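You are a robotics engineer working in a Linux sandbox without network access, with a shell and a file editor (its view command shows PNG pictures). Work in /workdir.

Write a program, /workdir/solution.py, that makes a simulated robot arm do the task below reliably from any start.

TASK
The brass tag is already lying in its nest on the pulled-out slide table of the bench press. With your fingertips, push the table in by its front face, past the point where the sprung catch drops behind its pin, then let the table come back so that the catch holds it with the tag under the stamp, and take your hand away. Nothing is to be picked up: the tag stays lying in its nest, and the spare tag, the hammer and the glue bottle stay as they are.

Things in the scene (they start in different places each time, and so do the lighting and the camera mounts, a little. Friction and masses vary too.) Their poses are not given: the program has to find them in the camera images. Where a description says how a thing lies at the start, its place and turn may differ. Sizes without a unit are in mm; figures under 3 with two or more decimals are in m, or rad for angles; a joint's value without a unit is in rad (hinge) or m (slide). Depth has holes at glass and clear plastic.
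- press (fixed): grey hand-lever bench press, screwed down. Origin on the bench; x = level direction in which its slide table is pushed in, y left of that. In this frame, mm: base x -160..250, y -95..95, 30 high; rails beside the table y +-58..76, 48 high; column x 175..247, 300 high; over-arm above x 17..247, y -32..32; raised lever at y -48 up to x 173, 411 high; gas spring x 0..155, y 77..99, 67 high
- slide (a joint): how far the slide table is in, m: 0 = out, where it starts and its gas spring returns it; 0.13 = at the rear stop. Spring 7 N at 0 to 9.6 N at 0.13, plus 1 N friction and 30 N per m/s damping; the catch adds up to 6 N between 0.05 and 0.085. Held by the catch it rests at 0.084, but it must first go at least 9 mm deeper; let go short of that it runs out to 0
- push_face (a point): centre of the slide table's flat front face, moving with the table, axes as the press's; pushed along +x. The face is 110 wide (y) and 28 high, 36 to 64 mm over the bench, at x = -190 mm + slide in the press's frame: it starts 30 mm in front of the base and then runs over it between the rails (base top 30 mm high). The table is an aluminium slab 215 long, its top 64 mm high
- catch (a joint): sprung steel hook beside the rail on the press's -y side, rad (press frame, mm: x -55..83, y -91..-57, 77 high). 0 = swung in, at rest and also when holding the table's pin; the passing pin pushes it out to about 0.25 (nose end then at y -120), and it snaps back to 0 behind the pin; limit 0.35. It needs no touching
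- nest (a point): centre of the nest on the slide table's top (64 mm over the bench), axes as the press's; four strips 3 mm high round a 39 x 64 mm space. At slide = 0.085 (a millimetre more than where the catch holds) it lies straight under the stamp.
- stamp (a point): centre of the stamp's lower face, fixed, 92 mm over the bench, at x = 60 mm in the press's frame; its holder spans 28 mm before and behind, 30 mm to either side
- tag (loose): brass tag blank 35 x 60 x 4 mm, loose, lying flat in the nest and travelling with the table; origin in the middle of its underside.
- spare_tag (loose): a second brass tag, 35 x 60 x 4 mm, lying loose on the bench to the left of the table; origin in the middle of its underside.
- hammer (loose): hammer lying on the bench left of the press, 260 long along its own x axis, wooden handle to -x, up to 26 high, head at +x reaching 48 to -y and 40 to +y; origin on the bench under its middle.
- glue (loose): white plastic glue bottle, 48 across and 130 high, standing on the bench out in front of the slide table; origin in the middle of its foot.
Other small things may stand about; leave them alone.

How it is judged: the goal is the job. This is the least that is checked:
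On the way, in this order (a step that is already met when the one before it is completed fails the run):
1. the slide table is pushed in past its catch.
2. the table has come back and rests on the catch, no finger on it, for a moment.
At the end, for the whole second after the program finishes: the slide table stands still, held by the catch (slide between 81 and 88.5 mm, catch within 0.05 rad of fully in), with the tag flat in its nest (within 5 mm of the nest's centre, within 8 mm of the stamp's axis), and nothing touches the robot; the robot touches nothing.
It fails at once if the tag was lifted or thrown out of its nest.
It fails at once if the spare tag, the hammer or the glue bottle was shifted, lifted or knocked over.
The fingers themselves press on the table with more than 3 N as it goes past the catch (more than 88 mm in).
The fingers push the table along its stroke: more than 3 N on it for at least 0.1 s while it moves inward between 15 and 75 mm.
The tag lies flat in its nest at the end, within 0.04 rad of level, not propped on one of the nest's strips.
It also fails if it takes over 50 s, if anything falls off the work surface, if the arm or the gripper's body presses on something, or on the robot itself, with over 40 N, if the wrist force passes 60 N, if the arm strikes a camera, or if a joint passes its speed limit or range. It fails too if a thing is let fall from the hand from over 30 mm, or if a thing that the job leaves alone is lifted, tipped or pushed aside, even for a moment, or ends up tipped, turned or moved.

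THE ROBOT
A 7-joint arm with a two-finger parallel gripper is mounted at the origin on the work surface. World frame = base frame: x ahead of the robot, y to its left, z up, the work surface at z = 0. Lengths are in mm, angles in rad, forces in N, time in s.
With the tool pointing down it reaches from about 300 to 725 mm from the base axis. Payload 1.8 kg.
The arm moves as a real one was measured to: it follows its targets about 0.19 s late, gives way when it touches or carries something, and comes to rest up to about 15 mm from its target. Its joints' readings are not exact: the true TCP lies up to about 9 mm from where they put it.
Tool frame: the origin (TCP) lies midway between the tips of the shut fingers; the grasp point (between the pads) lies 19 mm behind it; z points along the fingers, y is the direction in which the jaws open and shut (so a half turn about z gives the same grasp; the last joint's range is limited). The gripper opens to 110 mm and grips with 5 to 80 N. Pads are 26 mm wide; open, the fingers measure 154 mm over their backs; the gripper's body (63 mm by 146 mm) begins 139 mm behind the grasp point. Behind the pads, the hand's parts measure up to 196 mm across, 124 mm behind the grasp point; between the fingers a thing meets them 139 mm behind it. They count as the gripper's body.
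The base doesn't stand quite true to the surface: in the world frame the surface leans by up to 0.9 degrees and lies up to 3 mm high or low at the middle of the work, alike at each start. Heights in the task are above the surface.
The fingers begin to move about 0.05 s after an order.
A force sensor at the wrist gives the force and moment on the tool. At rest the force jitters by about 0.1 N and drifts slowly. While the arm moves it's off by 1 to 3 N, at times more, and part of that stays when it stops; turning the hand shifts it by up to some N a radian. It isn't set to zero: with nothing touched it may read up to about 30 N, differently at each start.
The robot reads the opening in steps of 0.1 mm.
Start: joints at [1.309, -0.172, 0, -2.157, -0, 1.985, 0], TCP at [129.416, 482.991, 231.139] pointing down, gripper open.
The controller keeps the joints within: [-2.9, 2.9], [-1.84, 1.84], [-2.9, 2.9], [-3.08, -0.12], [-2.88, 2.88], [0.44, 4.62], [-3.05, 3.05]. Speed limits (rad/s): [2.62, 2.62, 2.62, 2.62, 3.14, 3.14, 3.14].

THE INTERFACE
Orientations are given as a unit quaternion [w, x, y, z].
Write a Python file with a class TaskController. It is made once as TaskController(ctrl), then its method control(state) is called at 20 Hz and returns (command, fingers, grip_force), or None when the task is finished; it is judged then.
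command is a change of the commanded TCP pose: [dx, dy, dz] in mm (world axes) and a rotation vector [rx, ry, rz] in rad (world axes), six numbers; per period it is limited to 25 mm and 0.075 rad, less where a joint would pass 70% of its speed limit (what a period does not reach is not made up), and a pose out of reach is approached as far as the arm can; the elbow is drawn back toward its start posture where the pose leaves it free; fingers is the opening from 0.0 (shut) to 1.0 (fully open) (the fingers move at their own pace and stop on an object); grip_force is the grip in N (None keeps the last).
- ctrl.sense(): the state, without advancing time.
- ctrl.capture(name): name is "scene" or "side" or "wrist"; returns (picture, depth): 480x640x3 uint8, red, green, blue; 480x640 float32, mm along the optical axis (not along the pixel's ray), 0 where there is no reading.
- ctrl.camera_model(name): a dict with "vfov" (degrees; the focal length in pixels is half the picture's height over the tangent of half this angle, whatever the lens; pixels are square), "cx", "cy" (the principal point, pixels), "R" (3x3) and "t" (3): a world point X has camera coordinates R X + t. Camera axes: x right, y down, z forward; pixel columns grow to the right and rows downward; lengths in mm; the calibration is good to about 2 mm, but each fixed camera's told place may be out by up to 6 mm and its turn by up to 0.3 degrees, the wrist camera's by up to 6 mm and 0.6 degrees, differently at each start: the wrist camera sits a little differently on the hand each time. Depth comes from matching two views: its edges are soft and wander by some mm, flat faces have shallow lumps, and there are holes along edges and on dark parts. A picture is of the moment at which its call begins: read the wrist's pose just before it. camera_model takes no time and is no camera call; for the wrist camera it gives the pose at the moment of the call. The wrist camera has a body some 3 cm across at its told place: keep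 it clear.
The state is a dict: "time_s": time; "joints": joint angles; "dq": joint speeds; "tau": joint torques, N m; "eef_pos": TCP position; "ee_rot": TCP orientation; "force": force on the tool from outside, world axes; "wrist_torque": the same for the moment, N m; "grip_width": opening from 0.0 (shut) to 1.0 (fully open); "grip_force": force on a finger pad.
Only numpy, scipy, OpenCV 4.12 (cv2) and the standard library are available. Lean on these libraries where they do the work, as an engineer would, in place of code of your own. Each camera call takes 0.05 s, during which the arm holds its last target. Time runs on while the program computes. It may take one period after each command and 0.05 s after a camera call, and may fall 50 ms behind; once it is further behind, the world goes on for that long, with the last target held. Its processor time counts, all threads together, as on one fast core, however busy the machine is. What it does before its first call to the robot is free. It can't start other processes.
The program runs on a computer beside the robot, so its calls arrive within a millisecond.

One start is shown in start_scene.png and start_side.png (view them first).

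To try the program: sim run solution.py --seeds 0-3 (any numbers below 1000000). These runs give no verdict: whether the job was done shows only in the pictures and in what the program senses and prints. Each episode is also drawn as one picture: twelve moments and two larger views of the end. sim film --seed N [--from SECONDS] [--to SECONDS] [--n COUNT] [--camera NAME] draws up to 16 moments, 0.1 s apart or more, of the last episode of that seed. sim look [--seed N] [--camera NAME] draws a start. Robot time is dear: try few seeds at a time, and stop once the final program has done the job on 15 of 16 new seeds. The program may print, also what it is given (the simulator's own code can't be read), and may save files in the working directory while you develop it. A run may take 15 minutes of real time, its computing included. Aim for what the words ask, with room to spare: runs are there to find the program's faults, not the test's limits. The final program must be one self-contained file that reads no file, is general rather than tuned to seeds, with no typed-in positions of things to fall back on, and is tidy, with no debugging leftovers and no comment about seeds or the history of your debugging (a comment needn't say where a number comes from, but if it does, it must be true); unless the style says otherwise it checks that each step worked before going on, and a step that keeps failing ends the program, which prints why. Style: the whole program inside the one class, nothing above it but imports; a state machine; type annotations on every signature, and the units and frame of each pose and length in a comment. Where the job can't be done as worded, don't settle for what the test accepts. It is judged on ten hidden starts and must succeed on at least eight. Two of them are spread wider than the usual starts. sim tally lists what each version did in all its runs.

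View /workdir/start_scene.png

View /workdir/start_side.png

```bash
cd /workdir; ls -la; sim --help; nproc; python3 -c "import matplotlib; print(1)"
```

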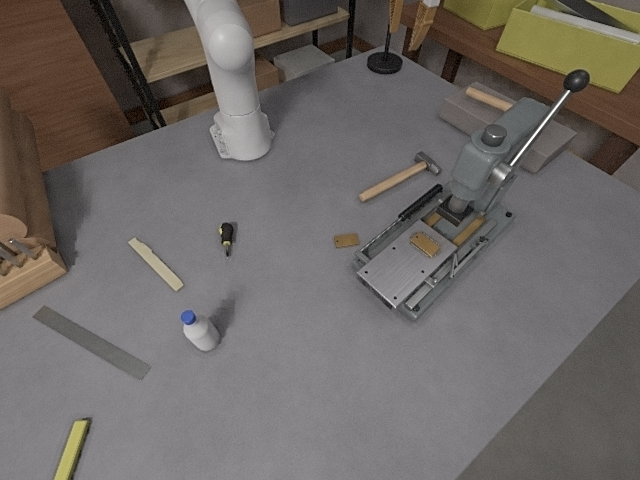

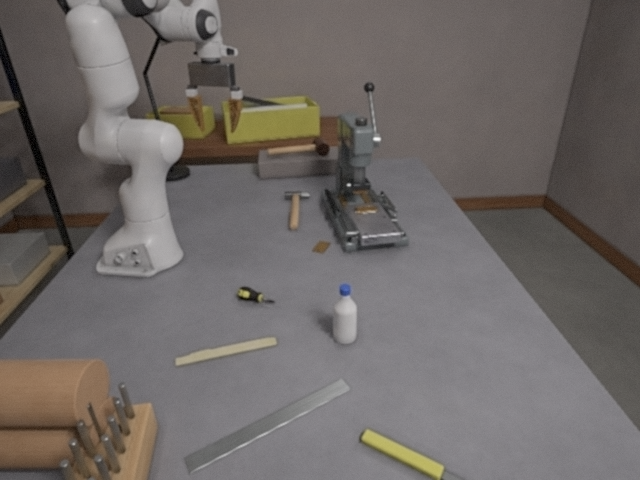

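```text
total 816
drwxr-xr-x  3 agent agent   4096 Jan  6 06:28 .
drwxr-xr-x 23 root  root    4096 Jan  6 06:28 ..
drwxr-xr-x  2 agent agent   4096 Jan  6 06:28 pics
-rw-r--r--  1 agent agent 431351 Jan  1  1970 start_scene.png
-rw-r--r--  1 agent agent 387262 Jan  1  1970 start_side.png
usage: sim [-h] {run,look,film,tally} ...

positional arguments:
  {run,look,film,tally}

options:
  -h, --help            show this help message and exit
4
Traceback (most recent call last):
  File "<string>", line 1, in <module>
    import matplotlib; print(1)
    ^^^^^^^^^^^^^^^^^
ModuleNotFoundError: No module named 'matplotlib'
```

```bash
cd /workdir; sim run --help; sim look --help; sim film --help; cat > grab.py <<'E'
import numpy as np, pickle, time, os
class TaskController:
    def __init__(s, ctrl): s.c=ctrl
    def control(s, st):
        d={'st':st}
        for n in ['scene','side','wrist']:
            d[n]=(s.c.camera_model(n),)+tuple(s.c.capture(n))
        k=0
        while os.path.exists(f'/workdir/data/g{k}.pkl'): k+=1
        pickle.dump(d,open(f'/workdir/data/g{k}_{int(abs(st["force"][0])*1000)}.pkl','wb'))
        print(st); print({n:d[n][0] for n in ['scene','side','wrist']})
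        return None
E
mkdir -p data; time sim run grab.py --seeds 0-5; ls data pics
```

```text
usage: sim run [-h] [--seeds SEEDS] [--film] program

positional arguments:
  program

options:
  -h, --help     show this help message and exit
  --seeds SEEDS
  --film
usage: sim look [-h] [--seed SEED] [--camera CAMERA]

options:
  -h, --help       show this help message and exit
  --seed SEED
  --camera CAMERA
usage: sim film [-h] [--seed SEED] [--from START] [--to STOP] [--n N]
                [--camera CAMERA]

options:
  -h, --help       show this help message and exit
  --seed SEED
  --from START
  --to STOP
  --n N
  --camera CAMERA
seed 0: ran (1.54 s, 0.09 s of it while the program computed)
  peaks (forces smoothed over 0.04 s; joint_speed as a share of its limit): {'wrist_N': 0.05, 'joint_speed': 0.0}
  printed:
    {'time_s': 0.0, 'joints': array([ 1.30898683e+00, -1.72561256e-01, -7.89415072e-04, -2.15581050e+00,
           -1.31882701e-07,  1.98525801e+00,  1.92646122e-05]), 'dq': array([-0.00255675, -0.00097372, -0.00176073, -0.00032875,  0.0013001 ,
            0.00345438,  0.00035898]), 'tau': array([ 2.51102890e-01, -2.65866090e+01,  1.78865242e-01,  2.49238880e+01,
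            7.78981536e-01,  2.58265290e+00, -9.24214539e-03]), 'eef_pos': array([129.92829379, 483.42805733, 232.00224265]), 'ee_rot': array([-6.64845739e-04,  7.93598553e-01,  6.08440895e-01,  7.55846604e-04]), 'force': array([  5.76749126,  11.19020026, -18.75028808]), 'wrist_torque': array([ 0.28734319, -0.36736031, -0.13258234]), 'grip_force': 0.0, 'grip_width': 0.9995294117647058}
    {'scene': {'vfov': 73.11660014658241, 'cx': 323.2763591387169, 'cy': 240.74751953597683, 'R': array([[ 0.57528411,  0.81795239, -0.00143896],
           [ 0.69479806, -0.48959375, -0.52683358],
           [-0.4316293 ,  0.3020792 , -0.84996724]]), 't': array([-209.38185185, -312.11599123, 1012.72487334])}, 'side': {'vfov': 57.74460574320478, 'cx': 323.0331053336873, 'cy': 229.0727596601227, 'R': array([[ 0.9986069 , -0.05111296,  0.01310443],
           [-0.01322331, -0.48283754, -0.87561011],
           [ 0.05108234,  0.87421701, -0.48284078]]), 't': array([-479.40954517,   41.54732841, 1225.34880137])}, 'wrist': {'vfov': 56.8642202679801, 'cx': 319.00815162904206, 'cy': 238.83356848135458, 'R': array([[ 9.65518110e-01, -2.60335850e-01,  1.55582646e-04],
           [-2.53601867e-01, -9.40408131e-01,  2.26536178e-01],
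           [-5.88291774e-02, -2.18764239e-01, -9.74002739e-01]]), 't': array([  6.42034432, 457.27660804, 571.61000395])}}
seed 1: ran (1.52 s, 0.07 s of it while the program computed)
  peaks (forces smoothed over 0.04 s; joint_speed as a share of its limit): {'wrist_N': 0.05, 'joint_speed': 0.0}
  printed:
    {'time_s': 0.0, 'joints': array([ 1.30899923e+00, -1.72549890e-01, -8.06712206e-04, -2.15582284e+00,
            3.37182233e-06,  1.98529082e+00, -5.25089273e-06]), 'dq': array([-2.18510160e-03, -2.98608961e-05,  3.08818335e-03,  1.86991981e-03,
            1.61913091e-03,  1.52522157e-03,  1.08711264e-03]), 'tau': array([ 2.52015763e-01, -2.65798164e+01,  1.82130711e-01,  2.49319739e+01,
            7.85032333e-01,  2.58526175e+00, -9.34849986e-03]), 'eef_pos': array([129.93058736, 483.43262587, 231.99361498]), 'ee_rot': array([-6.70048610e-04,  7.93592932e-01,  6.08448219e-01,  7.57586955e-04]), 'force': array([  1.69543765, -10.59302238,  -4.83299388]), 'wrist_torque': array([-0.12241978,  0.02535803, -0.11334911]), 'grip_force': 0.0, 'grip_width': 0.9995294117647058}
    {'scene': {'vfov': 73.11660014658241, 'cx': 323.2763591387169, 'cy': 240.74751953597683, 'R': array([[ 0.61841561,  0.78584411,  0.00334249],
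           [ 0.64750013, -0.50712715, -0.5688283 ],
           [-0.4453153 ,  0.35393656, -0.82244951]]), 't': array([-239.98464427, -285.94774025,  996.66297379])}, 'side': {'vfov': 57.74460574320478, 'cx': 323.0331053336873, 'cy': 229.0727596601227, 'R': array([[ 0.99748211, -0.06814886, -0.01962572],
           [-0.05077205, -0.49301706, -0.86853692],
           [ 0.04951399,  0.86734648, -0.49523575]]), 't': array([-474.74635291,   61.27626869, 1221.05957243])}, 'wrist': {'vfov': 56.8642202679801, 'cx': 319.00815162904206, 'cy': 238.83356848135458, 'R': array([[ 9.65518097e-01, -2.60335899e-01,  1.55424511e-04],
           [-2.53601892e-01, -9.40408171e-01,  2.26535986e-01],
           [-5.88292871e-02, -2.18764010e-01, -9.74002784e-01]]), 't': array([  6.42204573, 457.27744702, 571.60778098])}}
seed 2: ran (1.45 s)
  peaks (forces smoothed over 0.04 s; joint_speed as a share of its limit): {'wrist_N': 0.05, 'joint_speed': 0.0}
  printed:
    {'time_s': 0.0, 'joints': array([ 1.30901593e+00, -1.72549465e-01, -7.98735076e-04, -2.15581165e+00,
           -1.01223824e-05,  1.98530077e+00,  3.01498804e-06]), 'dq': array([ 0.00156909,  0.00098418,  0.0018672 , -0.0021816 ,  0.00130539,
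            0.00022842,  0.00030149]), 'tau': array([ 2.50980348e-01, -2.65860513e+01,  1.71978575e-01,  2.49238139e+01,
            7.80842452e-01,  2.58311391e+00, -1.65894587e-02]), 'eef_pos': array([129.92467133, 483.44269966, 231.99958408]), 'ee_rot': array([-6.70916909e-04,  7.93586319e-01,  6.08456827e-01,  7.69972354e-04]), 'force': array([ -0.43028094,  -4.09820009, -16.07105167]), 'wrist_torque': array([ 0.11926511,  0.23406882, -0.06406372]), 'grip_force': 0.0, 'grip_width': 0.9995294117647058}
    {'scene': {'vfov': 73.11660014658241, 'cx': 323.2763591387169, 'cy': 240.74751953597683, 'R': array([[ 0.55187959,  0.83378992, -0.01494253],
           [ 0.70451415, -0.47575043, -0.52661309],
           [-0.4461936 ,  0.28009979, -0.84997375]]), 't': array([-193.24873209, -334.05828132, 1012.57330204])}, 'side': {'vfov': 57.74460574320478, 'cx': 323.0331053336873, 'cy': 229.0727596601227, 'R': array([[ 0.99786628, -0.06294242,  0.01735309],
           [-0.01765951, -0.51606603, -0.85636674],
           [ 0.06285714,  0.85423305, -0.51607642]]), 't': array([-489.67338858,   35.77976983, 1223.05043653])}, 'wrist': {'vfov': 56.8642202679801, 'cx': 319.00815162904206, 'cy': 238.83356848135458, 'R': array([[ 9.65518083e-01, -2.60335952e-01,  1.55465271e-04],
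           [-2.53601948e-01, -9.40408139e-01,  2.26536053e-01],
           [-5.88292781e-02, -2.18764081e-01, -9.74002768e-01]]), 't': array([  6.41677642, 457.27854686, 571.60888237])}}
seed 3: ran (1.77 s, 0.32 s of it while the program computed)
  peaks (forces smoothed over 0.04 s; joint_speed as a share of its limit): {'wrist_N': 0.05, 'joint_speed': 0.0}
  printed:
    {'time_s': 0.0, 'joints': array([ 1.30900390e+00, -1.72551697e-01, -8.11123154e-04, -2.15581306e+00,
            2.00649918e-05,  1.98528428e+00,  6.92601794e-06]), 'dq': array([ 2.42445493e-04,  1.48577711e-03, -1.57438505e-04, -1.58985658e-03,
            7.40691427e-05, -1.95034079e-03, -2.99473014e-05]), 'tau': array([ 2.57876648e-01, -2.65831506e+01,  1.75524937e-01,  2.49176106e+01,
            7.80665856e-01,  2.58705653e+00, -7.93084699e-03]), 'eef_pos': array([129.92633073, 483.43592205, 231.99857173]), 'ee_rot': array([-6.77956522e-04,  7.93598577e-01,  6.08440851e-01,  7.54705442e-04]), 'force': array([ 5.25905817, -0.06024109,  0.41476851]), 'wrist_torque': array([ 0.00014323, -0.07220492, -0.04303119]), 'grip_force': 0.0, 'grip_width': 0.9995294117647058}
    {'scene': {'vfov': 73.11660014658241, 'cx': 323.2763591387169, 'cy': 240.74751953597683, 'R': array([[ 0.57154706,  0.82053413, -0.00759655],
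           [ 0.69122923, -0.48642667, -0.53440738],
           [-0.44219466,  0.30018801, -0.8451929 ]]), 't': array([-204.4814737 , -327.42504219, 1017.25363418])}, 'side': {'vfov': 57.74460574320478, 'cx': 323.0331053336873, 'cy': 229.0727596601227, 'R': array([[ 0.99814802, -0.05913279,  0.01427767],
           [-0.01640799, -0.48771356, -0.87284951],
           [ 0.05857744,  0.87099873, -0.48778057]]), 't': array([-466.76632547,   47.54949427, 1202.52170391])}, 'wrist': {'vfov': 56.8642202679801, 'cx': 319.00815162904206, 'cy': 238.83356848135458, 'R': array([[ 9.65518051e-01, -2.60336068e-01,  1.55341690e-04],
           [-2.53602031e-01, -9.40408107e-01,  2.26536096e-01],
           [-5.88294319e-02, -2.18764085e-01, -9.74002758e-01]]), 't': array([  6.41894388, 457.27802817, 571.6084245 ])}}
seed 4: ran (1.45 s)
  peaks (forces smoothed over 0.04 s; joint_speed as a share of its limit): {'wrist_N': 0.05, 'joint_speed': 0.0}
  printed:
    {'time_s': 0.0, 'joints': array([ 1.30900216e+00, -1.72549367e-01, -8.02237482e-04, -2.15580312e+00,
            5.95909002e-06,  1.98528344e+00, -1.99892700e-05]), 'dq': array([-7.50053570e-04, -1.04976430e-03, -8.22674573e-04,  2.70648949e-04,
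            1.04882148e-03, -9.13049665e-04, -3.65369307e-05]), 'tau': array([ 2.53418005e-01, -2.65915486e+01,  1.73042686e-01,  2.49250596e+01,
            7.77575800e-01,  2.59205628e+00, -1.82349747e-02]), 'eef_pos': array([129.92791429, 483.43933989, 232.00204046]), 'ee_rot': array([-6.74277567e-04,  7.93586529e-01,  6.08456560e-01,  7.61793683e-04]), 'force': array([-13.04427463,  -1.05543273,  -3.96613975]), 'wrist_torque': array([ 0.01953791,  0.40478465, -0.13731605]), 'grip_force': 0.0, 'grip_width': 0.9995294117647058}
    {'scene': {'vfov': 73.11660014658241, 'cx': 323.2763591387169, 'cy': 240.74751953597683, 'R': array([[ 0.55766607,  0.82999648, -0.01069559],
           [ 0.68243163, -0.46577797, -0.56332757],
           [-0.47254167,  0.30684967, -0.82616442]]), 't': array([-208.01574982, -281.53882577, 1020.98859234])}, 'side': {'vfov': 57.74460574320478, 'cx': 323.0331053336873, 'cy': 229.0727596601227, 'R': array([[ 9.99922556e-01, -1.11055005e-02,  5.61700280e-03],
           [-6.04232801e-04, -4.94128523e-01, -8.69388658e-01],
           [ 1.24305174e-02,  8.69317934e-01, -4.94096965e-01]]), 't': array([-447.55161756,   39.30462855, 1268.47312944])}, 'wrist': {'vfov': 56.8642202679801, 'cx': 319.00815162904206, 'cy': 238.83356848135458, 'R': array([[ 9.65518083e-01, -2.60335952e-01,  1.55465271e-04],
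           [-2.53601948e-01, -9.40408139e-01,  2.26536053e-01],
           [-5.88292781e-02, -2.18764081e-01, -9.74002768e-01]]), 't': array([  6.42476667, 457.27694579, 571.60716741])}}
seed 5: ran (1.45 s)
  peaks (forces smoothed over 0.04 s; joint_speed as a share of its limit): {'wrist_N': 0.05, 'joint_speed': 0.0}
  printed:
    {'time_s': 0.0, 'joints': array([ 1.30900483e+00, -1.72562519e-01, -8.05462539e-04, -2.15583198e+00,
            8.31524397e-06,  1.98526785e+00, -2.37458727e-05]), 'dq': array([-0.00126181, -0.00217403,  0.00111697, -0.00036837,  0.00119434,
           -0.00360939, -0.00151008]), 'tau': array([ 2.56251198e-01, -2.65931984e+01,  1.79268247e-01,  2.49144839e+01,
            7.76350052e-01,  2.58142697e+00, -6.47017201e-03]), 'eef_pos': array([129.92319617, 483.42362083, 231.99357438]), 'ee_rot': array([-6.65835895e-04,  7.93585838e-01,  6.08457487e-01,  7.48549935e-04]), 'force': array([  2.60439595, -13.1778177 ,  -2.56086111]), 'wrist_torque': array([-0.76064694, -0.25703243,  0.56247165]), 'grip_force': 0.0, 'grip_width': 0.9995294117647058}
    {'scene': {'vfov': 73.11660014658241, 'cx': 323.2763591387169, 'cy': 240.74751953597683, 'R': array([[ 0.59493103,  0.80375187,  0.00632443],
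           [ 0.6807081 , -0.49963957, -0.53572081],
           [-0.42742667,  0.32302202, -0.84437149]]), 't': array([-227.90057773, -315.9119146 , 1006.4798414 ])}, 'side': {'vfov': 57.74460574320478, 'cx': 323.0331053336873, 'cy': 229.0727596601227, 'R': array([[ 0.99718292, -0.07299396, -0.01726568],
           [-0.05024972, -0.47920191, -0.87626508],
           [ 0.05568831,  0.87466417, -0.48151989]]), 't': array([-464.48957634,   83.04139352, 1223.76441177])}, 'wrist': {'vfov': 56.8642202679801, 'cx': 319.00815162904206, 'cy': 238.83356848135458, 'R': array([[ 9.65518083e-01, -2.60335952e-01,  1.55465271e-04],
           [-2.53601948e-01, -9.40408139e-01,  2.26536053e-01],
           [-5.88292781e-02, -2.18764081e-01, -9.74002768e-01]]), 't': array([  6.41539681, 457.27830247, 571.61009572])}}
6 run
data:
g0_13044.pkl
g0_1695.pkl
g0_2604.pkl
g0_430.pkl
g0_5259.pkl
g0_5767.pkl

pics:

real	0m22.943s
user	0m0.038s
sys	0m0.008s
```

```bash
cd /workdir; cd data; mv g0_5767.pkl s0.pkl; mv g0_1695.pkl s1.pkl; mv g0_430.pkl s2.pkl; mv g0_5259.pkl s3.pkl; mv g0_13044.pkl s4.pkl; mv g0_2604.pkl s5.pkl; cd ..; ls . pics
cat > v.py <<'E'
import numpy as np,pickle,cv2
def cloud(m,d):
    f=240/np.tan(np.radians(m['vfov'])/2)
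    v,u=np.mgrid[:480,:640]
    P=np.stack([(u-m['cx'])/f*d,(v-m['cy'])/f*d,d],-1)
    return (P-m['t'])@m['R']
def hmap(P,img,zmax=140,res=2):
    ok=np.isfinite(P[:,2])
    i=((P[:,0]-100)/res).astype(int); j=((600-P[:,1])/res).astype(int)
    W,H=int(800/res),int(1100/res)
    ok=(i>=0)&(i<W)&(j>=0)&(j<H)
    o=np.argsort(P[ok,2]); out=np.zeros((H,W,3),np.uint8)
    c=cv2.applyColorMap(np.clip((P[ok,2][o]+10)/zmax*255,0,255).astype(np.uint8)[:,None],cv2.COLORMAP_TURBO)[:,0]
    out[j[ok][o],i[ok][o]]=c
    return out
if __name__=='__main__':
    ims=[];hs=[]
    for k in range(6):
        D=pickle.load(open(f'data/s{k}.pkl','rb'))
        m,im,d=D['scene']; ims.append(im[...,::-1]); 
        P=cloud(m,d)[d>0]
        hs.append(hmap(P,im))
        if k==0:
            m,im,d=D['side']; a=hmap(cloud(m,d)[d>0],im); print(-m['R'].T@m['t'],-D['scene'][0]['R'].T@D['scene'][0]['t'],-D['wrist'][0]['R'].T@D['wrist'][0]['t'])
            cv2.imwrite('c.png',np.hstack([a,cv2.resize(D['wrist'][1][...,::-1],(733,550))]))
    cv2.imwrite('a.png',np.vstack([np.hstack(ims[:3]),np.hstack(ims[3:])]))
    cv2.imwrite('b.png',np.vstack([np.hstack(hs[:3]),np.hstack(hs[3:])]))
E
python3 v.py
```

View /workdir/a.png

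View /workdir/b.png

View /workdir/c.png

```text
.:
data
grab.py
pics
start_scene.png
start_side.png

pics:
[  416.69739221 -1075.66419645   634.31001673] [ 774.43336259 -287.46877468  696.04848355] [143.39458932 556.74591341 453.15901553]
```

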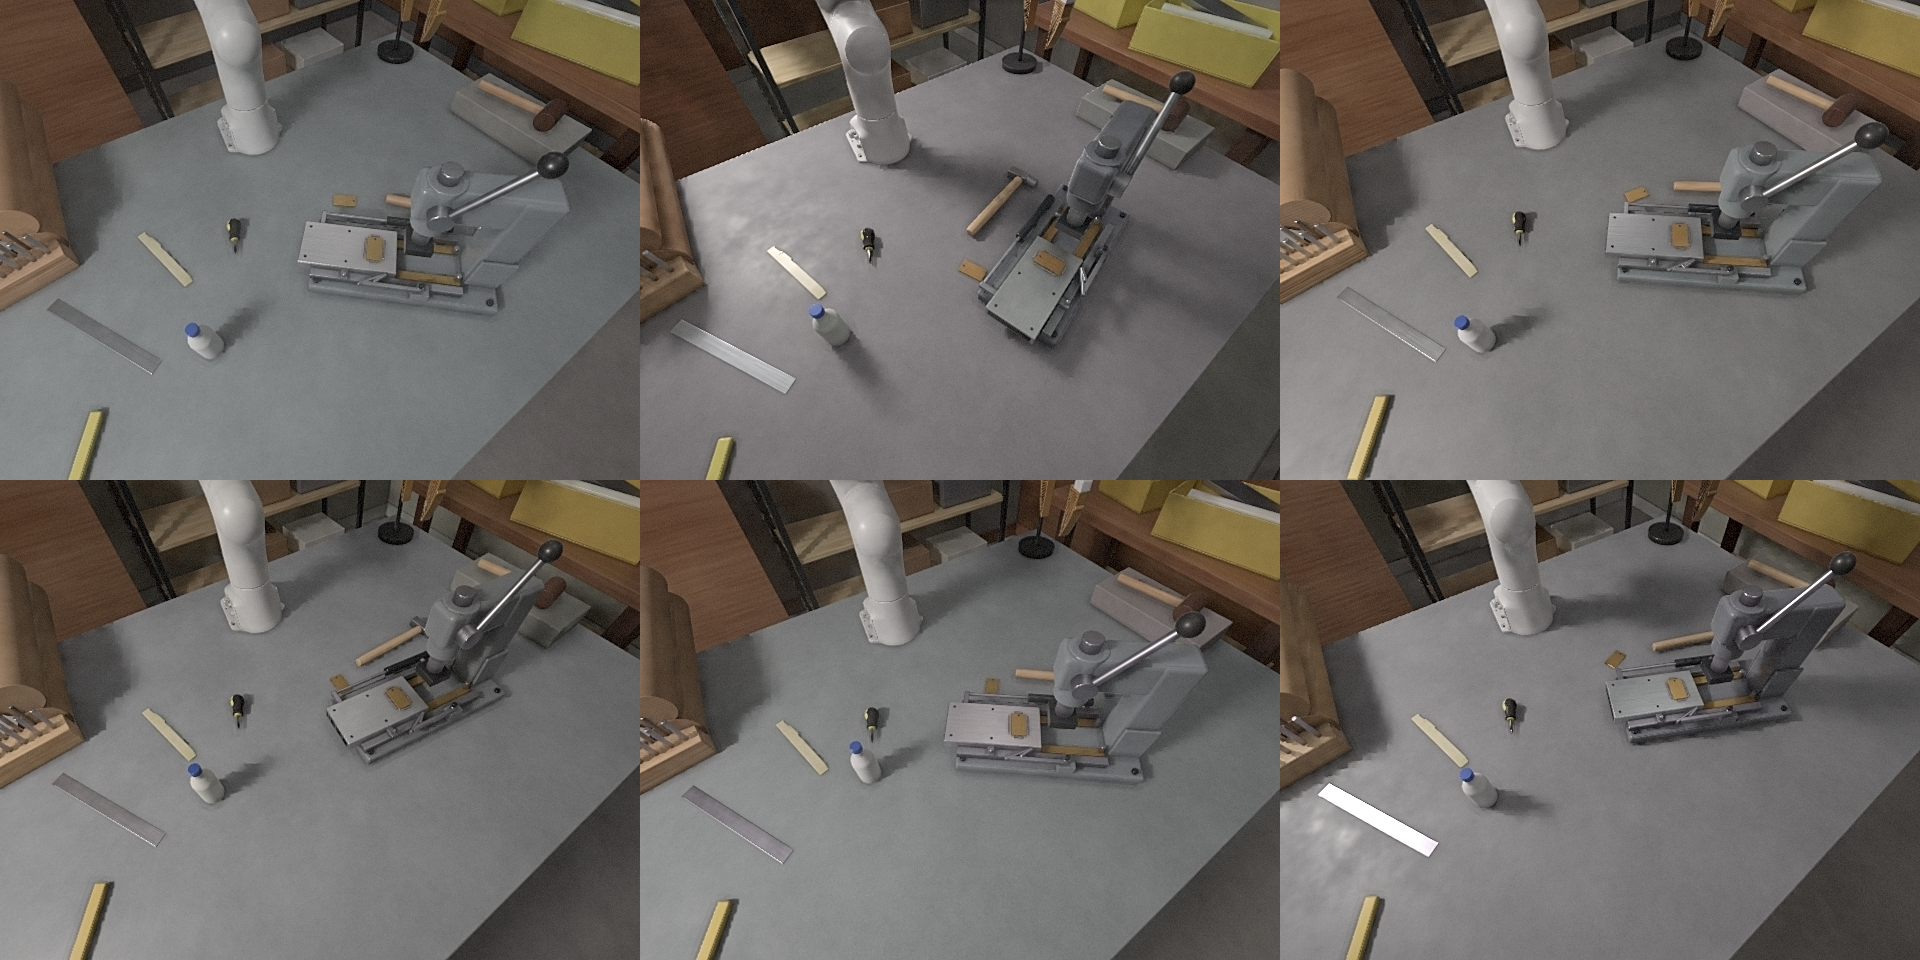

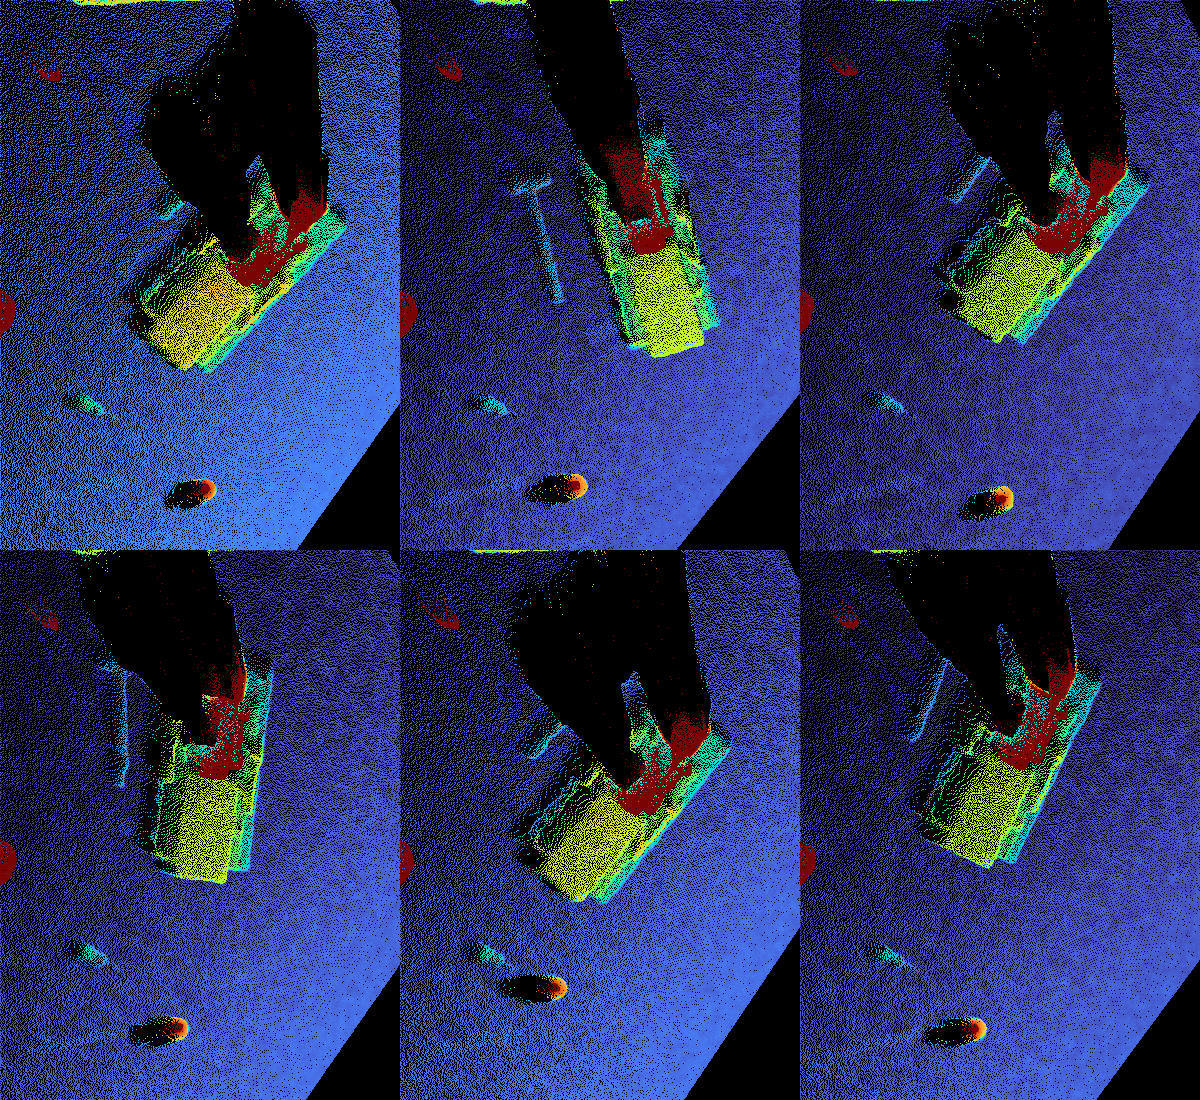

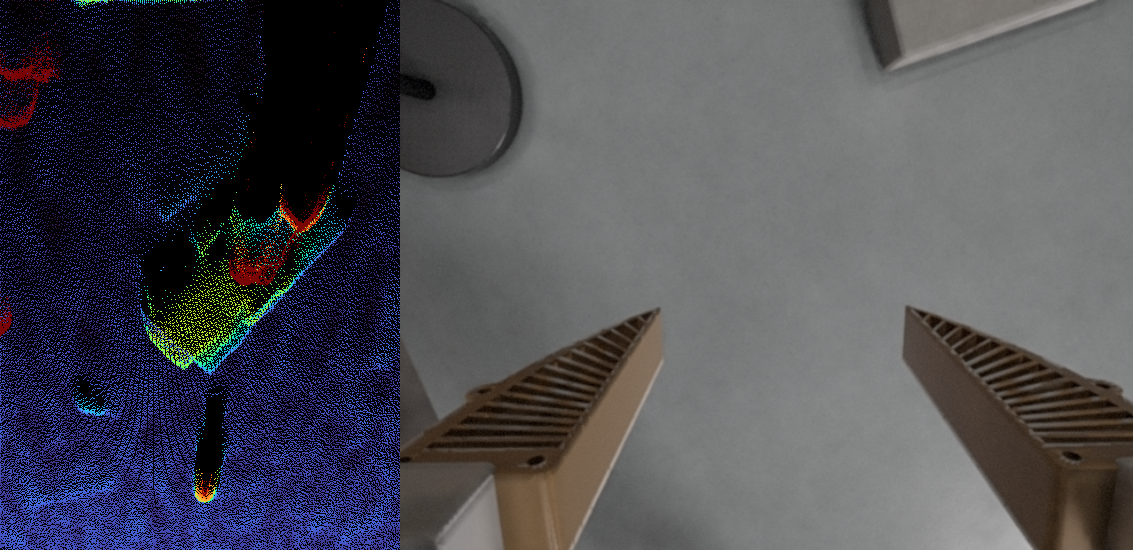

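```bash
cd /workdir; cat > solution.py <<'E'
from collections import deque
from typing import Any, Callable, Optional

import cv2
import numpy as np
from scipy.optimize import least_squares
from scipy.spatial.transform import Rotation


class TaskController:
    """Pushes the press's slide table in past its catch and lets it back onto the catch.

    States: locate -> travel -> measure -> lower -> touch -> push -> ease_back -> withdraw
    -> verify -> finished. A step whose check fails is tried again, through `recover` if the
    hand is at the table; after MAX_FAILURES the hand is taken away and the program ends.

    Units: mm, rad, N, s. World frame: the robot's base. Press frame: origin on the bench,
    x along the push, y to its left, z the bench's normal.
    """

    PERIOD = 0.05             # s
    LAG_PERIODS = 4           # periods by which the arm trails its target
    TRIM_GAIN = 0.08          # share of the tracking error corrected each period
    MAX_FAILURES = 3
    LAST_RETRY_TIME = 34.0    # s, a later attempt could not be finished in time

    # The press: mm, press frame, table pulled out.
    FACE_X = -190.0
    TABLE_LENGTH = 215.0
    TABLE_HALF_WIDTH = 55.0
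    TABLE_TOP = 64.0
    # Slide positions, mm.
    SLIDE_HELD = 84.0
    SLIDE_LATCHED = 93.0      # least depth at which the catch drops in
    SLIDE_GOAL = 112.0        # about midway between that and the rear stop

    # The hand: mm, press frame.
    LEAN = np.radians(15.0)   # leaning back puts the tips first and the body away from the press
    TIP_LEAD = 12.0           # from the TCP forward to the fingertips' leading edge
    PUSH_Z = 48.0             # TCP about midway between the base's top and the table's top
    LOOK_Z = 120.0
    HOVER_Z = 200.0           # above the glue bottle
    STAND_OFF = 30.0          # gap between fingertips and face before and after the push
    # The swing round the robot's base: mm, world frame; higher than the press's lever.
    SWING_RADIUS = 350.0
    SWING_Z = 440.0

    # Speeds: mm/s, and rad/s for turning.
    TRAVEL_SPEED = 260.0
    NEAR_SPEED = 90.0
    TOUCH_SPEED = 20.0
    PUSH_SPEED = 35.0
    EASE_SPEED = 25.0
    TURN_SPEED = 0.9

    # Forces, N.
    TOUCH_FORCE = 4.5
    BUMP_FORCE = 14.0
    JAM_FORCE = 30.0
    GRIP_FORCE = 40.0

    def __init__(self, ctrl: Any) -> None:
        self.ctrl = ctrl
        self.handlers: dict[str, Callable[[], None]] = {
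            "locate": self._locate, "travel": self._travel, "measure": self._measure,
            "lower": self._lower, "touch": self._touch, "push": self._push,
            "ease_back": self._ease_back, "withdraw": self._withdraw, "verify": self._verify,
            "recover": self._recover,
        }
        self.state = "locate"
        self.failures = 0
        self.giving_up = False
        self.fingers = 1.0

        # Latest readings: s; TCP pose (mm, world); wrist force (N, world), newest last.
        self.now = 0.0
        self.pos = np.zeros(3)
        self.rot = Rotation.identity()
        self.opening = 1.0
        self.forces: deque = deque(maxlen=6)
        self.force_zero = np.zeros(3)

        # Reference TCP poses (mm, world): those to come, and those just sent.
        self.path: deque = deque()
        self.sent: deque = deque(maxlen=self.LAG_PERIODS + 1)
        self.idle_time = 0.0  # s since the path ran out

        # The press frame in the world frame: origin (mm) and axes (columns).
        self.origin = np.zeros(3)
        self.axes = np.eye(3)
        self.start_slide = 0.0                       # mm, slide as last seen by the wrist camera
        self.tcp_at_zero = self.FACE_X - self.TIP_LEAD  # mm, press frame: TCP x that means slide 0

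    def control(self, state: dict) -> Optional[tuple[np.ndarray, float, float]]:
        self.now = state["time_s"]
        self.pos = np.asarray(state["eef_pos"], float)
        self.rot = Rotation.from_quat(np.roll(state["ee_rot"], -1))
        self.opening = state["grip_width"]
        self.forces.append(np.asarray(state["force"], float))
        if not self.sent:
            self._hold_here()
        self.handlers[self.state]()
        if self.state == "finished":
            return None
        return self._track(), self.fingers, self.GRIP_FORCE

    # ------------------------------------------------------------------ states

    def _locate(self) -> None:
        """Find the press with the fixed cameras and plan the way to its front."""
        if not self._find_press():
            if self._note_failure("the press was not found in the fixed cameras' pictures"):
                self.state = "finished"
            return
        hand = self._hand_rotation()
        hover = self._to_world(self._stand_off_x(0.0), self.HOVER_Z)
        start_angle, end_angle = (np.arctan2(p[1], p[0]) for p in (self.pos, hover))
        turn = (hand * self.rot.inv()).as_rotvec()
        yaw = self._hand_turn(start_angle, end_angle)
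        lean = (hand * (Rotation.from_rotvec([0, 0, yaw]) * self.rot).inv()).as_rotvec()
        poses = []
        for share in np.linspace(0.0, 1.0, 9):
            angle = start_angle + share * (end_angle - start_angle)
            place = np.array([self.SWING_RADIUS * np.cos(angle), self.SWING_RADIUS * np.sin(angle),
                              self.SWING_Z])
            poses.append((place, Rotation.from_rotvec([0, 0, share * yaw]) * self.rot))
        self._move(poses + [(hover, hand)], self.TRAVEL_SPEED)
        self._move([self._look_pose(0.0)], self.NEAR_SPEED)
        self.state = "travel"

    def _travel(self) -> None:
        """Swing round over the press and come down in front of the table."""
        if self._arrived(3.0):
            self.state = "measure"
        elif self.idle_time > 3.0:
            print("Stopping: the hand cannot reach the front of the press.")
            self.state = "finished"

    def _measure(self) -> None:
        """Place the table relative to the hand, which cancels the joints' reading errors."""
        seen = self._see_table()
        if seen is None or abs(seen[0] - self.FACE_X) > 25.0:
            if self._note_failure("the wrist camera does not see the pulled-out table"):
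                self.state = "finished"
            return
        self.origin = self.origin + self.axes @ (seen - [self.FACE_X, 0.0, self.TABLE_TOP])
        self._start_lowering()

    def _lower(self) -> None:
        """Shut the fingers and bring their tips down in front of the face."""
        if np.linalg.norm(self._force()) > self.BUMP_FORCE:
            self._abandon("the hand met something on its way down")
        elif self._arrived(2.0) and self.opening < 0.03:
            self._zero_force()
            self._move([self._push_pose(self.FACE_X - self.TIP_LEAD + 20.0)], self.TOUCH_SPEED)
            self.state = "touch"
        elif self.idle_time > 3.0:
            self._abandon("the hand did not settle, shut, in front of the face")

    def _touch(self) -> None:
        """Creep forward until the gas spring is felt."""
        if self._resistance() > self.TOUCH_FORCE:
            self.tcp_at_zero = self._to_press(self.pos)[0]
            self.path.clear()
            self._move([self._push_pose(self.tcp_at_zero + self.SLIDE_GOAL)], self.PUSH_SPEED)
            self.state = "push"
        elif self.idle_time > 0.5:
            self._abandon("the fingertips did not meet the face")

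    def _push(self) -> None:
        """Push the table in, well past the catch but short of the rear stop."""
        slide = self._to_press(self.pos)[0] - self.tcp_at_zero
        jammed = np.linalg.norm(self._force()) > self.JAM_FORCE
        if jammed or slide > self.SLIDE_GOAL - 2.0 or self.idle_time > 1.5:
            if slide < self.SLIDE_LATCHED:
                self._abandon(f"the table stuck {slide:.0f} mm in")
                return
            self.path.clear()
            self._move([self._push_pose(self.tcp_at_zero + self.SLIDE_HELD - 12.0)],
                       self.EASE_SPEED)
            self.state = "ease_back"

    def _ease_back(self) -> None:
        """Back off slowly, so that the table comes down gently on the catch."""
        if self.idle_time < 0.5:
            return
        if self._resistance() > self.TOUCH_FORCE:
            self._abandon("the table followed the fingers out past the catch")
            return
        self._move([self._push_pose(self._stand_off_x(self.SLIDE_HELD)),
                    self._look_pose(self.SLIDE_HELD)], self.NEAR_SPEED)
        self.state = "withdraw"

    def _withdraw(self) -> None:
        """Lift the hand away, opening it to clear the wrist camera's view."""
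        if self._to_press(self.pos)[2] > self.LOOK_Z - 20.0:
            self.fingers = 1.0
        if (self._arrived(3.0) and self.opening > 0.95) or self.idle_time > 3.0:
            self.state = "verify"

    def _verify(self) -> None:
        """See that the table has stayed in."""
        seen = self._see_table()
        if seen is None:
            if self._note_failure("the wrist camera does not see the table after the push"):
                self.state = "finished"
            return
        slide = seen[0] - self.FACE_X
        if abs(slide - self.SLIDE_HELD) < 10.0:
            print(f"Done: the catch holds the table, seen {slide:.1f} mm in.")
            self.state = "finished"
        else:
            self._abandon(f"the table is seen {slide:.0f} mm in, not on the catch")

    def _recover(self) -> None:
        """With the hand back above the start of the stroke, begin again or end."""
        if self._to_press(self.pos)[2] > self.LOOK_Z - 20.0:
            self.fingers = 1.0
        if (self._arrived(3.0) and self.opening > 0.95) or self.idle_time > 3.0:
            self.state = "finished" if self.giving_up else "measure"

    def _start_lowering(self) -> None:
        self.fingers = 0.0
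        self._zero_force()
        self._move([self._push_pose(self._stand_off_x(0.0))], self.NEAR_SPEED)
        self.state = "lower"

    def _abandon(self, reason: str) -> None:
        """Give up this attempt: let the table out gently, then lift the hand."""
        self.giving_up = self._note_failure(reason)
        self.path.clear()
        height = self._to_press(self.pos)[2]
        back = self._to_world(self._stand_off_x(0.0), height)
        self._move([(back, self._hand_rotation())], self.PUSH_SPEED)
        self._move([self._look_pose(0.0)], self.NEAR_SPEED)
        self.state = "recover"

    def _note_failure(self, reason: str) -> bool:
        """Count and print a failure; True if the program should end."""
        self.failures += 1
        final = self.failures >= self.MAX_FAILURES or self.now > self.LAST_RETRY_TIME
        print(f"{'Stopping' if final else 'Trying again'}: {reason}.")
        return final

    # ------------------------------------------------------------------ frames and poses

    def _to_world(self, x: float, z: float) -> np.ndarray:
        """World position (mm) of a point (mm, press frame) in the press's middle plane."""
        return self.origin + self.axes @ np.array([x, 0.0, z])

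    def _to_press(self, points: np.ndarray) -> np.ndarray:
        """World points (mm) in the press frame (mm)."""
        return (points - self.origin) @ self.axes

    def _stand_off_x(self, slide: float) -> float:
        """TCP x (mm, press frame) clear of the face when the table is `slide` mm in."""
        return self.FACE_X + slide - self.TIP_LEAD - self.STAND_OFF

    def _hand_rotation(self) -> Rotation:
        """Tool orientation (world): jaws across the push, wrist camera away from the press."""
        upright = Rotation.from_matrix(self.axes @ np.diag([-1.0, 1.0, -1.0]))
        return Rotation.from_rotvec(-self.LEAN * self.axes[:, 1]) * upright

    def _hand_turn(self, start_angle: float, end_angle: float) -> float:
        """Turn of the hand about world z (rad) during a swing between two bearings (rad, world),
        taken the way round that keeps the last joint within its range."""
        now, goal = (r.as_matrix()[:, 0] for r in (self.rot, self._hand_rotation()))
        twist_now = np.angle(complex(*now[:2]) * np.exp(-1j * start_angle))
        twist_goal = np.angle(complex(*goal[:2]) * np.exp(-1j * end_angle))
        return float(end_angle - start_angle + twist_goal - twist_now)

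    def _push_pose(self, x: float) -> tuple[np.ndarray, Rotation]:
        """TCP pose (mm, world) on the line of the push at `x` (mm, press frame)."""
        return self._to_world(x, self.PUSH_Z), self._hand_rotation()

    def _look_pose(self, slide: float) -> tuple[np.ndarray, Rotation]:
        """TCP pose (mm, world) from which the wrist camera views a table `slide` mm in."""
        return self._to_world(self._stand_off_x(slide), self.LOOK_Z), self._hand_rotation()

    # ------------------------------------------------------------------ motion and force

    def _hold_here(self) -> None:
        self.path.clear()
        self.sent.extend([(self.pos, self.rot)] * self.sent.maxlen)

    def _move(self, poses: list[tuple[np.ndarray, Rotation]], speed: float) -> None:
        """Append a run through TCP poses (mm, world) at `speed` mm/s, its corners rounded."""
        places, turns = zip(self.path[-1] if self.path else self.sent[-1], *poses)
        places, turns = np.array(places), Rotation.concatenate(turns)
        legs = np.maximum(np.linalg.norm(np.diff(places, axis=0), axis=1) / speed,
                          (turns[1:] * turns[:-1].inv()).magnitude() / self.TURN_SPEED)
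        knots = np.r_[0.0, np.cumsum(np.maximum(legs, self.PERIOD))]
        window = 1 + 2 * int(speed / 50.0)  # periods over which speed builds up
        times = np.arange(-(window // 2), knots[-1] / self.PERIOD + window // 2 + 1) * self.PERIOD
        quats = turns.as_quat()
        quats[1:] *= np.cumprod(np.sign(np.sum(quats[1:] * quats[:-1], axis=1)))[:, None]
        samples = interp1d(knots, np.c_[places, quats], axis=0)(np.clip(times, 0.0, knots[-1]))
        samples = uniform_filter1d(samples, window, axis=0, mode="nearest")
        self.path.extend((row[:3], Rotation.from_quat(row[3:])) for row in samples[1:])
        self.idle_time = 0.0

    def _track(self) -> np.ndarray:
        """Next command (mm and rad, world): the path's step plus a trim of the arm's sag."""
        due_pos, due_rot = self.sent[0]
        last_pos, last_rot = self.sent[-1]
        if self.path:
            next_pos, next_rot = self.path.popleft()
        else:
            next_pos, next_rot = last_pos, last_rot
            self.idle_time += self.PERIOD
        self.sent.append((next_pos, next_rot))
        step = np.r_[next_pos - last_pos, (next_rot * last_rot.inv()).as_rotvec()]
        error = np.r_[due_pos - self.pos, (due_rot * self.rot.inv()).as_rotvec()]
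        return step + self.TRIM_GAIN * error

    def _arrived(self, tolerance: float) -> bool:
        """True once the TCP rests within `tolerance` mm of the path's end."""
        return self.idle_time > 0.5 and np.linalg.norm(self.sent[-1][0] - self.pos) < tolerance

    def _zero_force(self) -> None:
        self.force_zero = np.mean(self.forces, axis=0)

    def _force(self) -> np.ndarray:
        """Force on the tool (N, press frame) since the last zeroing."""
        return (self.forces[-1] - self.force_zero) @ self.axes

    def _resistance(self) -> float:
        """Force (N) with which the table pushes back."""
        return float(-self._force()[0])

    # ------------------------------------------------------------------ vision

    def _cloud(self, camera: str) -> np.ndarray:
        """The points (mm, world) in a camera's depth picture."""
        model = self.ctrl.camera_model(camera)
        depth = self.ctrl.capture(camera)[1]
        focal = depth.shape[0] / 2 / np.tan(np.radians(model["vfov"]) / 2)
        rows, cols = np.nonzero(depth)
        rays = np.c_[(cols - model["cx"]) / focal, (rows - model["cy"]) / focal, np.ones(len(rows))]
        return (rays * depth[rows, cols, None] - model["t"]) @ np.asarray(model["R"])

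    @staticmethod
    def _fit_bench(points: np.ndarray) -> np.ndarray:
        """Coefficients (a, b, c) of the bench z = a x + b y + c among points (mm, world)."""
        low = points[np.abs(points[:, 2]) < 25.0][::20]
        design = np.c_[low[:, :2], np.ones(len(low))]
        return least_squares(lambda plane: design @ plane - low[:, 2], np.zeros(3),
                             jac=lambda plane: design, loss="cauchy", f_scale=2.0).x

    def _find_press(self) -> bool:
        """Set the press frame by matching a plan view of the press against the depth pictures."""
        cell = 4.0                                                    # mm
        corner, size = np.array([120.0, -600.0]), np.array([220, 320])  # mm, world; cells
        clouds, planes = [], []
        for camera in ("scene", "side"):
            points = self._cloud(camera)
            inside = np.all((points[:, :2] > corner) & (points[:, :2] < corner + size * cell), axis=1)
            points = points[inside]
            planes.append(self._fit_bench(points))
            points[:, 2] -= points[:, :2] @ planes[-1][:2] + planes[-1][2]
            clouds.append(points)
        points = np.vstack(clouds)  # x, y in the world frame, z over the bench
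        cells = ((points[:, :2] - corner) / cell).astype(int)

        def layer(low: float, high: float) -> np.ndarray:
            """Plan view of what lies between two heights (mm) over the bench."""
            grid = np.zeros(size, np.float32)
            grid[tuple(cells[(points[:, 2] > low) & (points[:, 2] < high)].T)] = 1.0
            return grid

        top, tall, bench = layer(58.0, 72.0), layer(150.0, 330.0), layer(-8.0, 8.0)
        offsets = np.mgrid[-66:67, -66:67] * cell  # mm, world axes, from the press's origin

        def match(yaw: float) -> tuple[float, float, np.ndarray]:
            """Best score at a heading (rad, world), the heading, and the origin (mm, world)."""
            x = np.cos(yaw) * offsets[0] + np.sin(yaw) * offsets[1]
            y = np.cos(yaw) * offsets[1] - np.sin(yaw) * offsets[0]

            def box(x_min: float, x_max: float, half_width: float) -> np.ndarray:
                """Mask of a rectangle (mm, press frame) on the press's middle line."""
                return ((x > x_min) & (x < x_max) & (np.abs(y) < half_width)).astype(np.float32)

            table = box(self.FACE_X, self.FACE_X + self.TABLE_LENGTH, self.TABLE_HALF_WIDTH)
            rim = box(self.FACE_X - 20.0, 0.0, self.TABLE_HALF_WIDTH + 20.0) * (1.0 - table)
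            arm, base = box(17.0, 247.0, 36.0), box(-160.0, 250.0, 95.0)
            score = sum(cv2.filter2D(grid, -1, kernel, borderType=cv2.BORDER_CONSTANT)
                        for grid, kernel in ((top, (table - rim) / table.sum()),
                                             (tall, 0.5 * arm / arm.sum()),
                                             (bench, -base / base.sum())))
            best = np.unravel_index(score.argmax(), score.shape)
            return float(score[best]), yaw, corner + (np.array(best) + 0.5) * cell

        rough = max(map(match, np.radians(np.arange(0.0, 360.0, 8.0))), key=lambda m: m[0])
        score, yaw, place = max(map(match, rough[1] + np.radians(np.arange(-6.0, 6.5, 0.75))),
                                key=lambda m: m[0])
        self.score = score
        if score < 0.8:
            return False
        plane = np.mean(planes, axis=0)
        heading = np.array([np.cos(yaw), np.sin(yaw)])
        forward, up = np.r_[heading, heading @ plane[:2]], np.r_[-plane[:2], 1.0]
        self.axes = np.column_stack([forward, np.cross(up, forward), up])
        self.axes /= np.linalg.norm(self.axes, axis=0)
        self.origin = np.r_[place, place @ plane[:2] + plane[2]]
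        return True

    def _see_table(self) -> Optional[np.ndarray]:
        """Middle of the table's upper front edge (mm, press frame) in the wrist camera's view."""
        x, y, z = self._to_press(self._cloud("wrist")).T
        near = (x > self.FACE_X - 40.0) & (x < 10.0) & (np.abs(z - self.TABLE_TOP) < 20.0)
        middle = near & (np.abs(y) < 30.0)
        if middle.sum() < 1000:
            return None
        level = np.abs(z - np.median(z[middle])) < 4.0
        front = np.percentile(x[middle & level], 1.0)
        strip = near & level & (x > front + 10.0) & (x < front + 60.0) & (np.abs(y) < 80.0)
        if strip.sum() < 500:
            return None
        right, left = np.percentile(y[strip], [2.0, 98.0])
        if abs(left - right - 2 * self.TABLE_HALF_WIDTH) > 25.0:
            return None
        return np.array([front, (left + right) / 2, np.median(z[strip])])
E
sed -i 's/^from scipy.optimize import least_squares/from scipy.interpolate import interp1d\nfrom scipy.ndimage import uniform_filter1d\nfrom scipy.optimize import least_squares/' solution.py
cat > off.py <<'E'
import pickle,numpy as np,time,cv2,glob,sys
from solution import TaskController as T
class C:
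    def __init__(s,D): s.D=D
    def camera_model(s,n): return s.D[n][0]
    def capture(s,n): return s.D[n][1:]
ims=[]
for k in range(6):
    D=pickle.load(open(f'data/s{k}.pkl','rb')); t=T(C(D)); t0=time.process_time(); ok=t._find_press()
    print(ok,round(t.score,2),t.origin.round(1),np.degrees(np.arctan2(t.axes[1,0],t.axes[0,0])).round(1),t.axes[:,2].round(4),time.process_time()-t0)
    m,im,d=D['scene']; im=im[...,::-1].copy(); f=240/np.tan(np.radians(m['vfov'])/2)
    P=np.array([[-190,-55,64],[-190,55,64],[25,55,64],[25,-55,64]])@t.axes.T+t.origin
    Q=P@m['R'].T+m['t']; uv=Q[:,:2]/Q[:,2:]*f+[m['cx'],m['cy']]
    im=cv2.resize(im,None,fx=2,fy=2); cv2.polylines(im,[(uv*2+.5).round().astype(np.int32)],True,(0,0,255)); ims.append(im[250:750,550:1150])
cv2.imwrite('a.png',np.vstack([np.hstack(ims[:3]),np.hstack(ims[3:])]))
E
python3 off.py
```

View /workdir/a.png

```text
True 1.3 [558.   30.    4.9] 46.5 [6.0e-04 4.7e-03 1.0e+00] 4.814179953
True 1.34 [606.   78.   -2.9] 106.2 [-0.0033  0.0071  1.    ] 3.779616206
True 1.25 [570.   94.    0.8] 51.0 [-0.0063  0.0042  1.    ] 4.325264392999999
True 1.26 [522.  126.   -3.2] 83.0 [-0.0044  0.0117  0.9999] 3.971345307
True 1.27 [538.   74.    1.5] 51.0 [-0.0012  0.0059  1.    ] 3.905779885000001
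True 1.26 [510.  154.    1.7] 64.0 [-0.0026  0.0079  1.    ] 4.031184196999998
```

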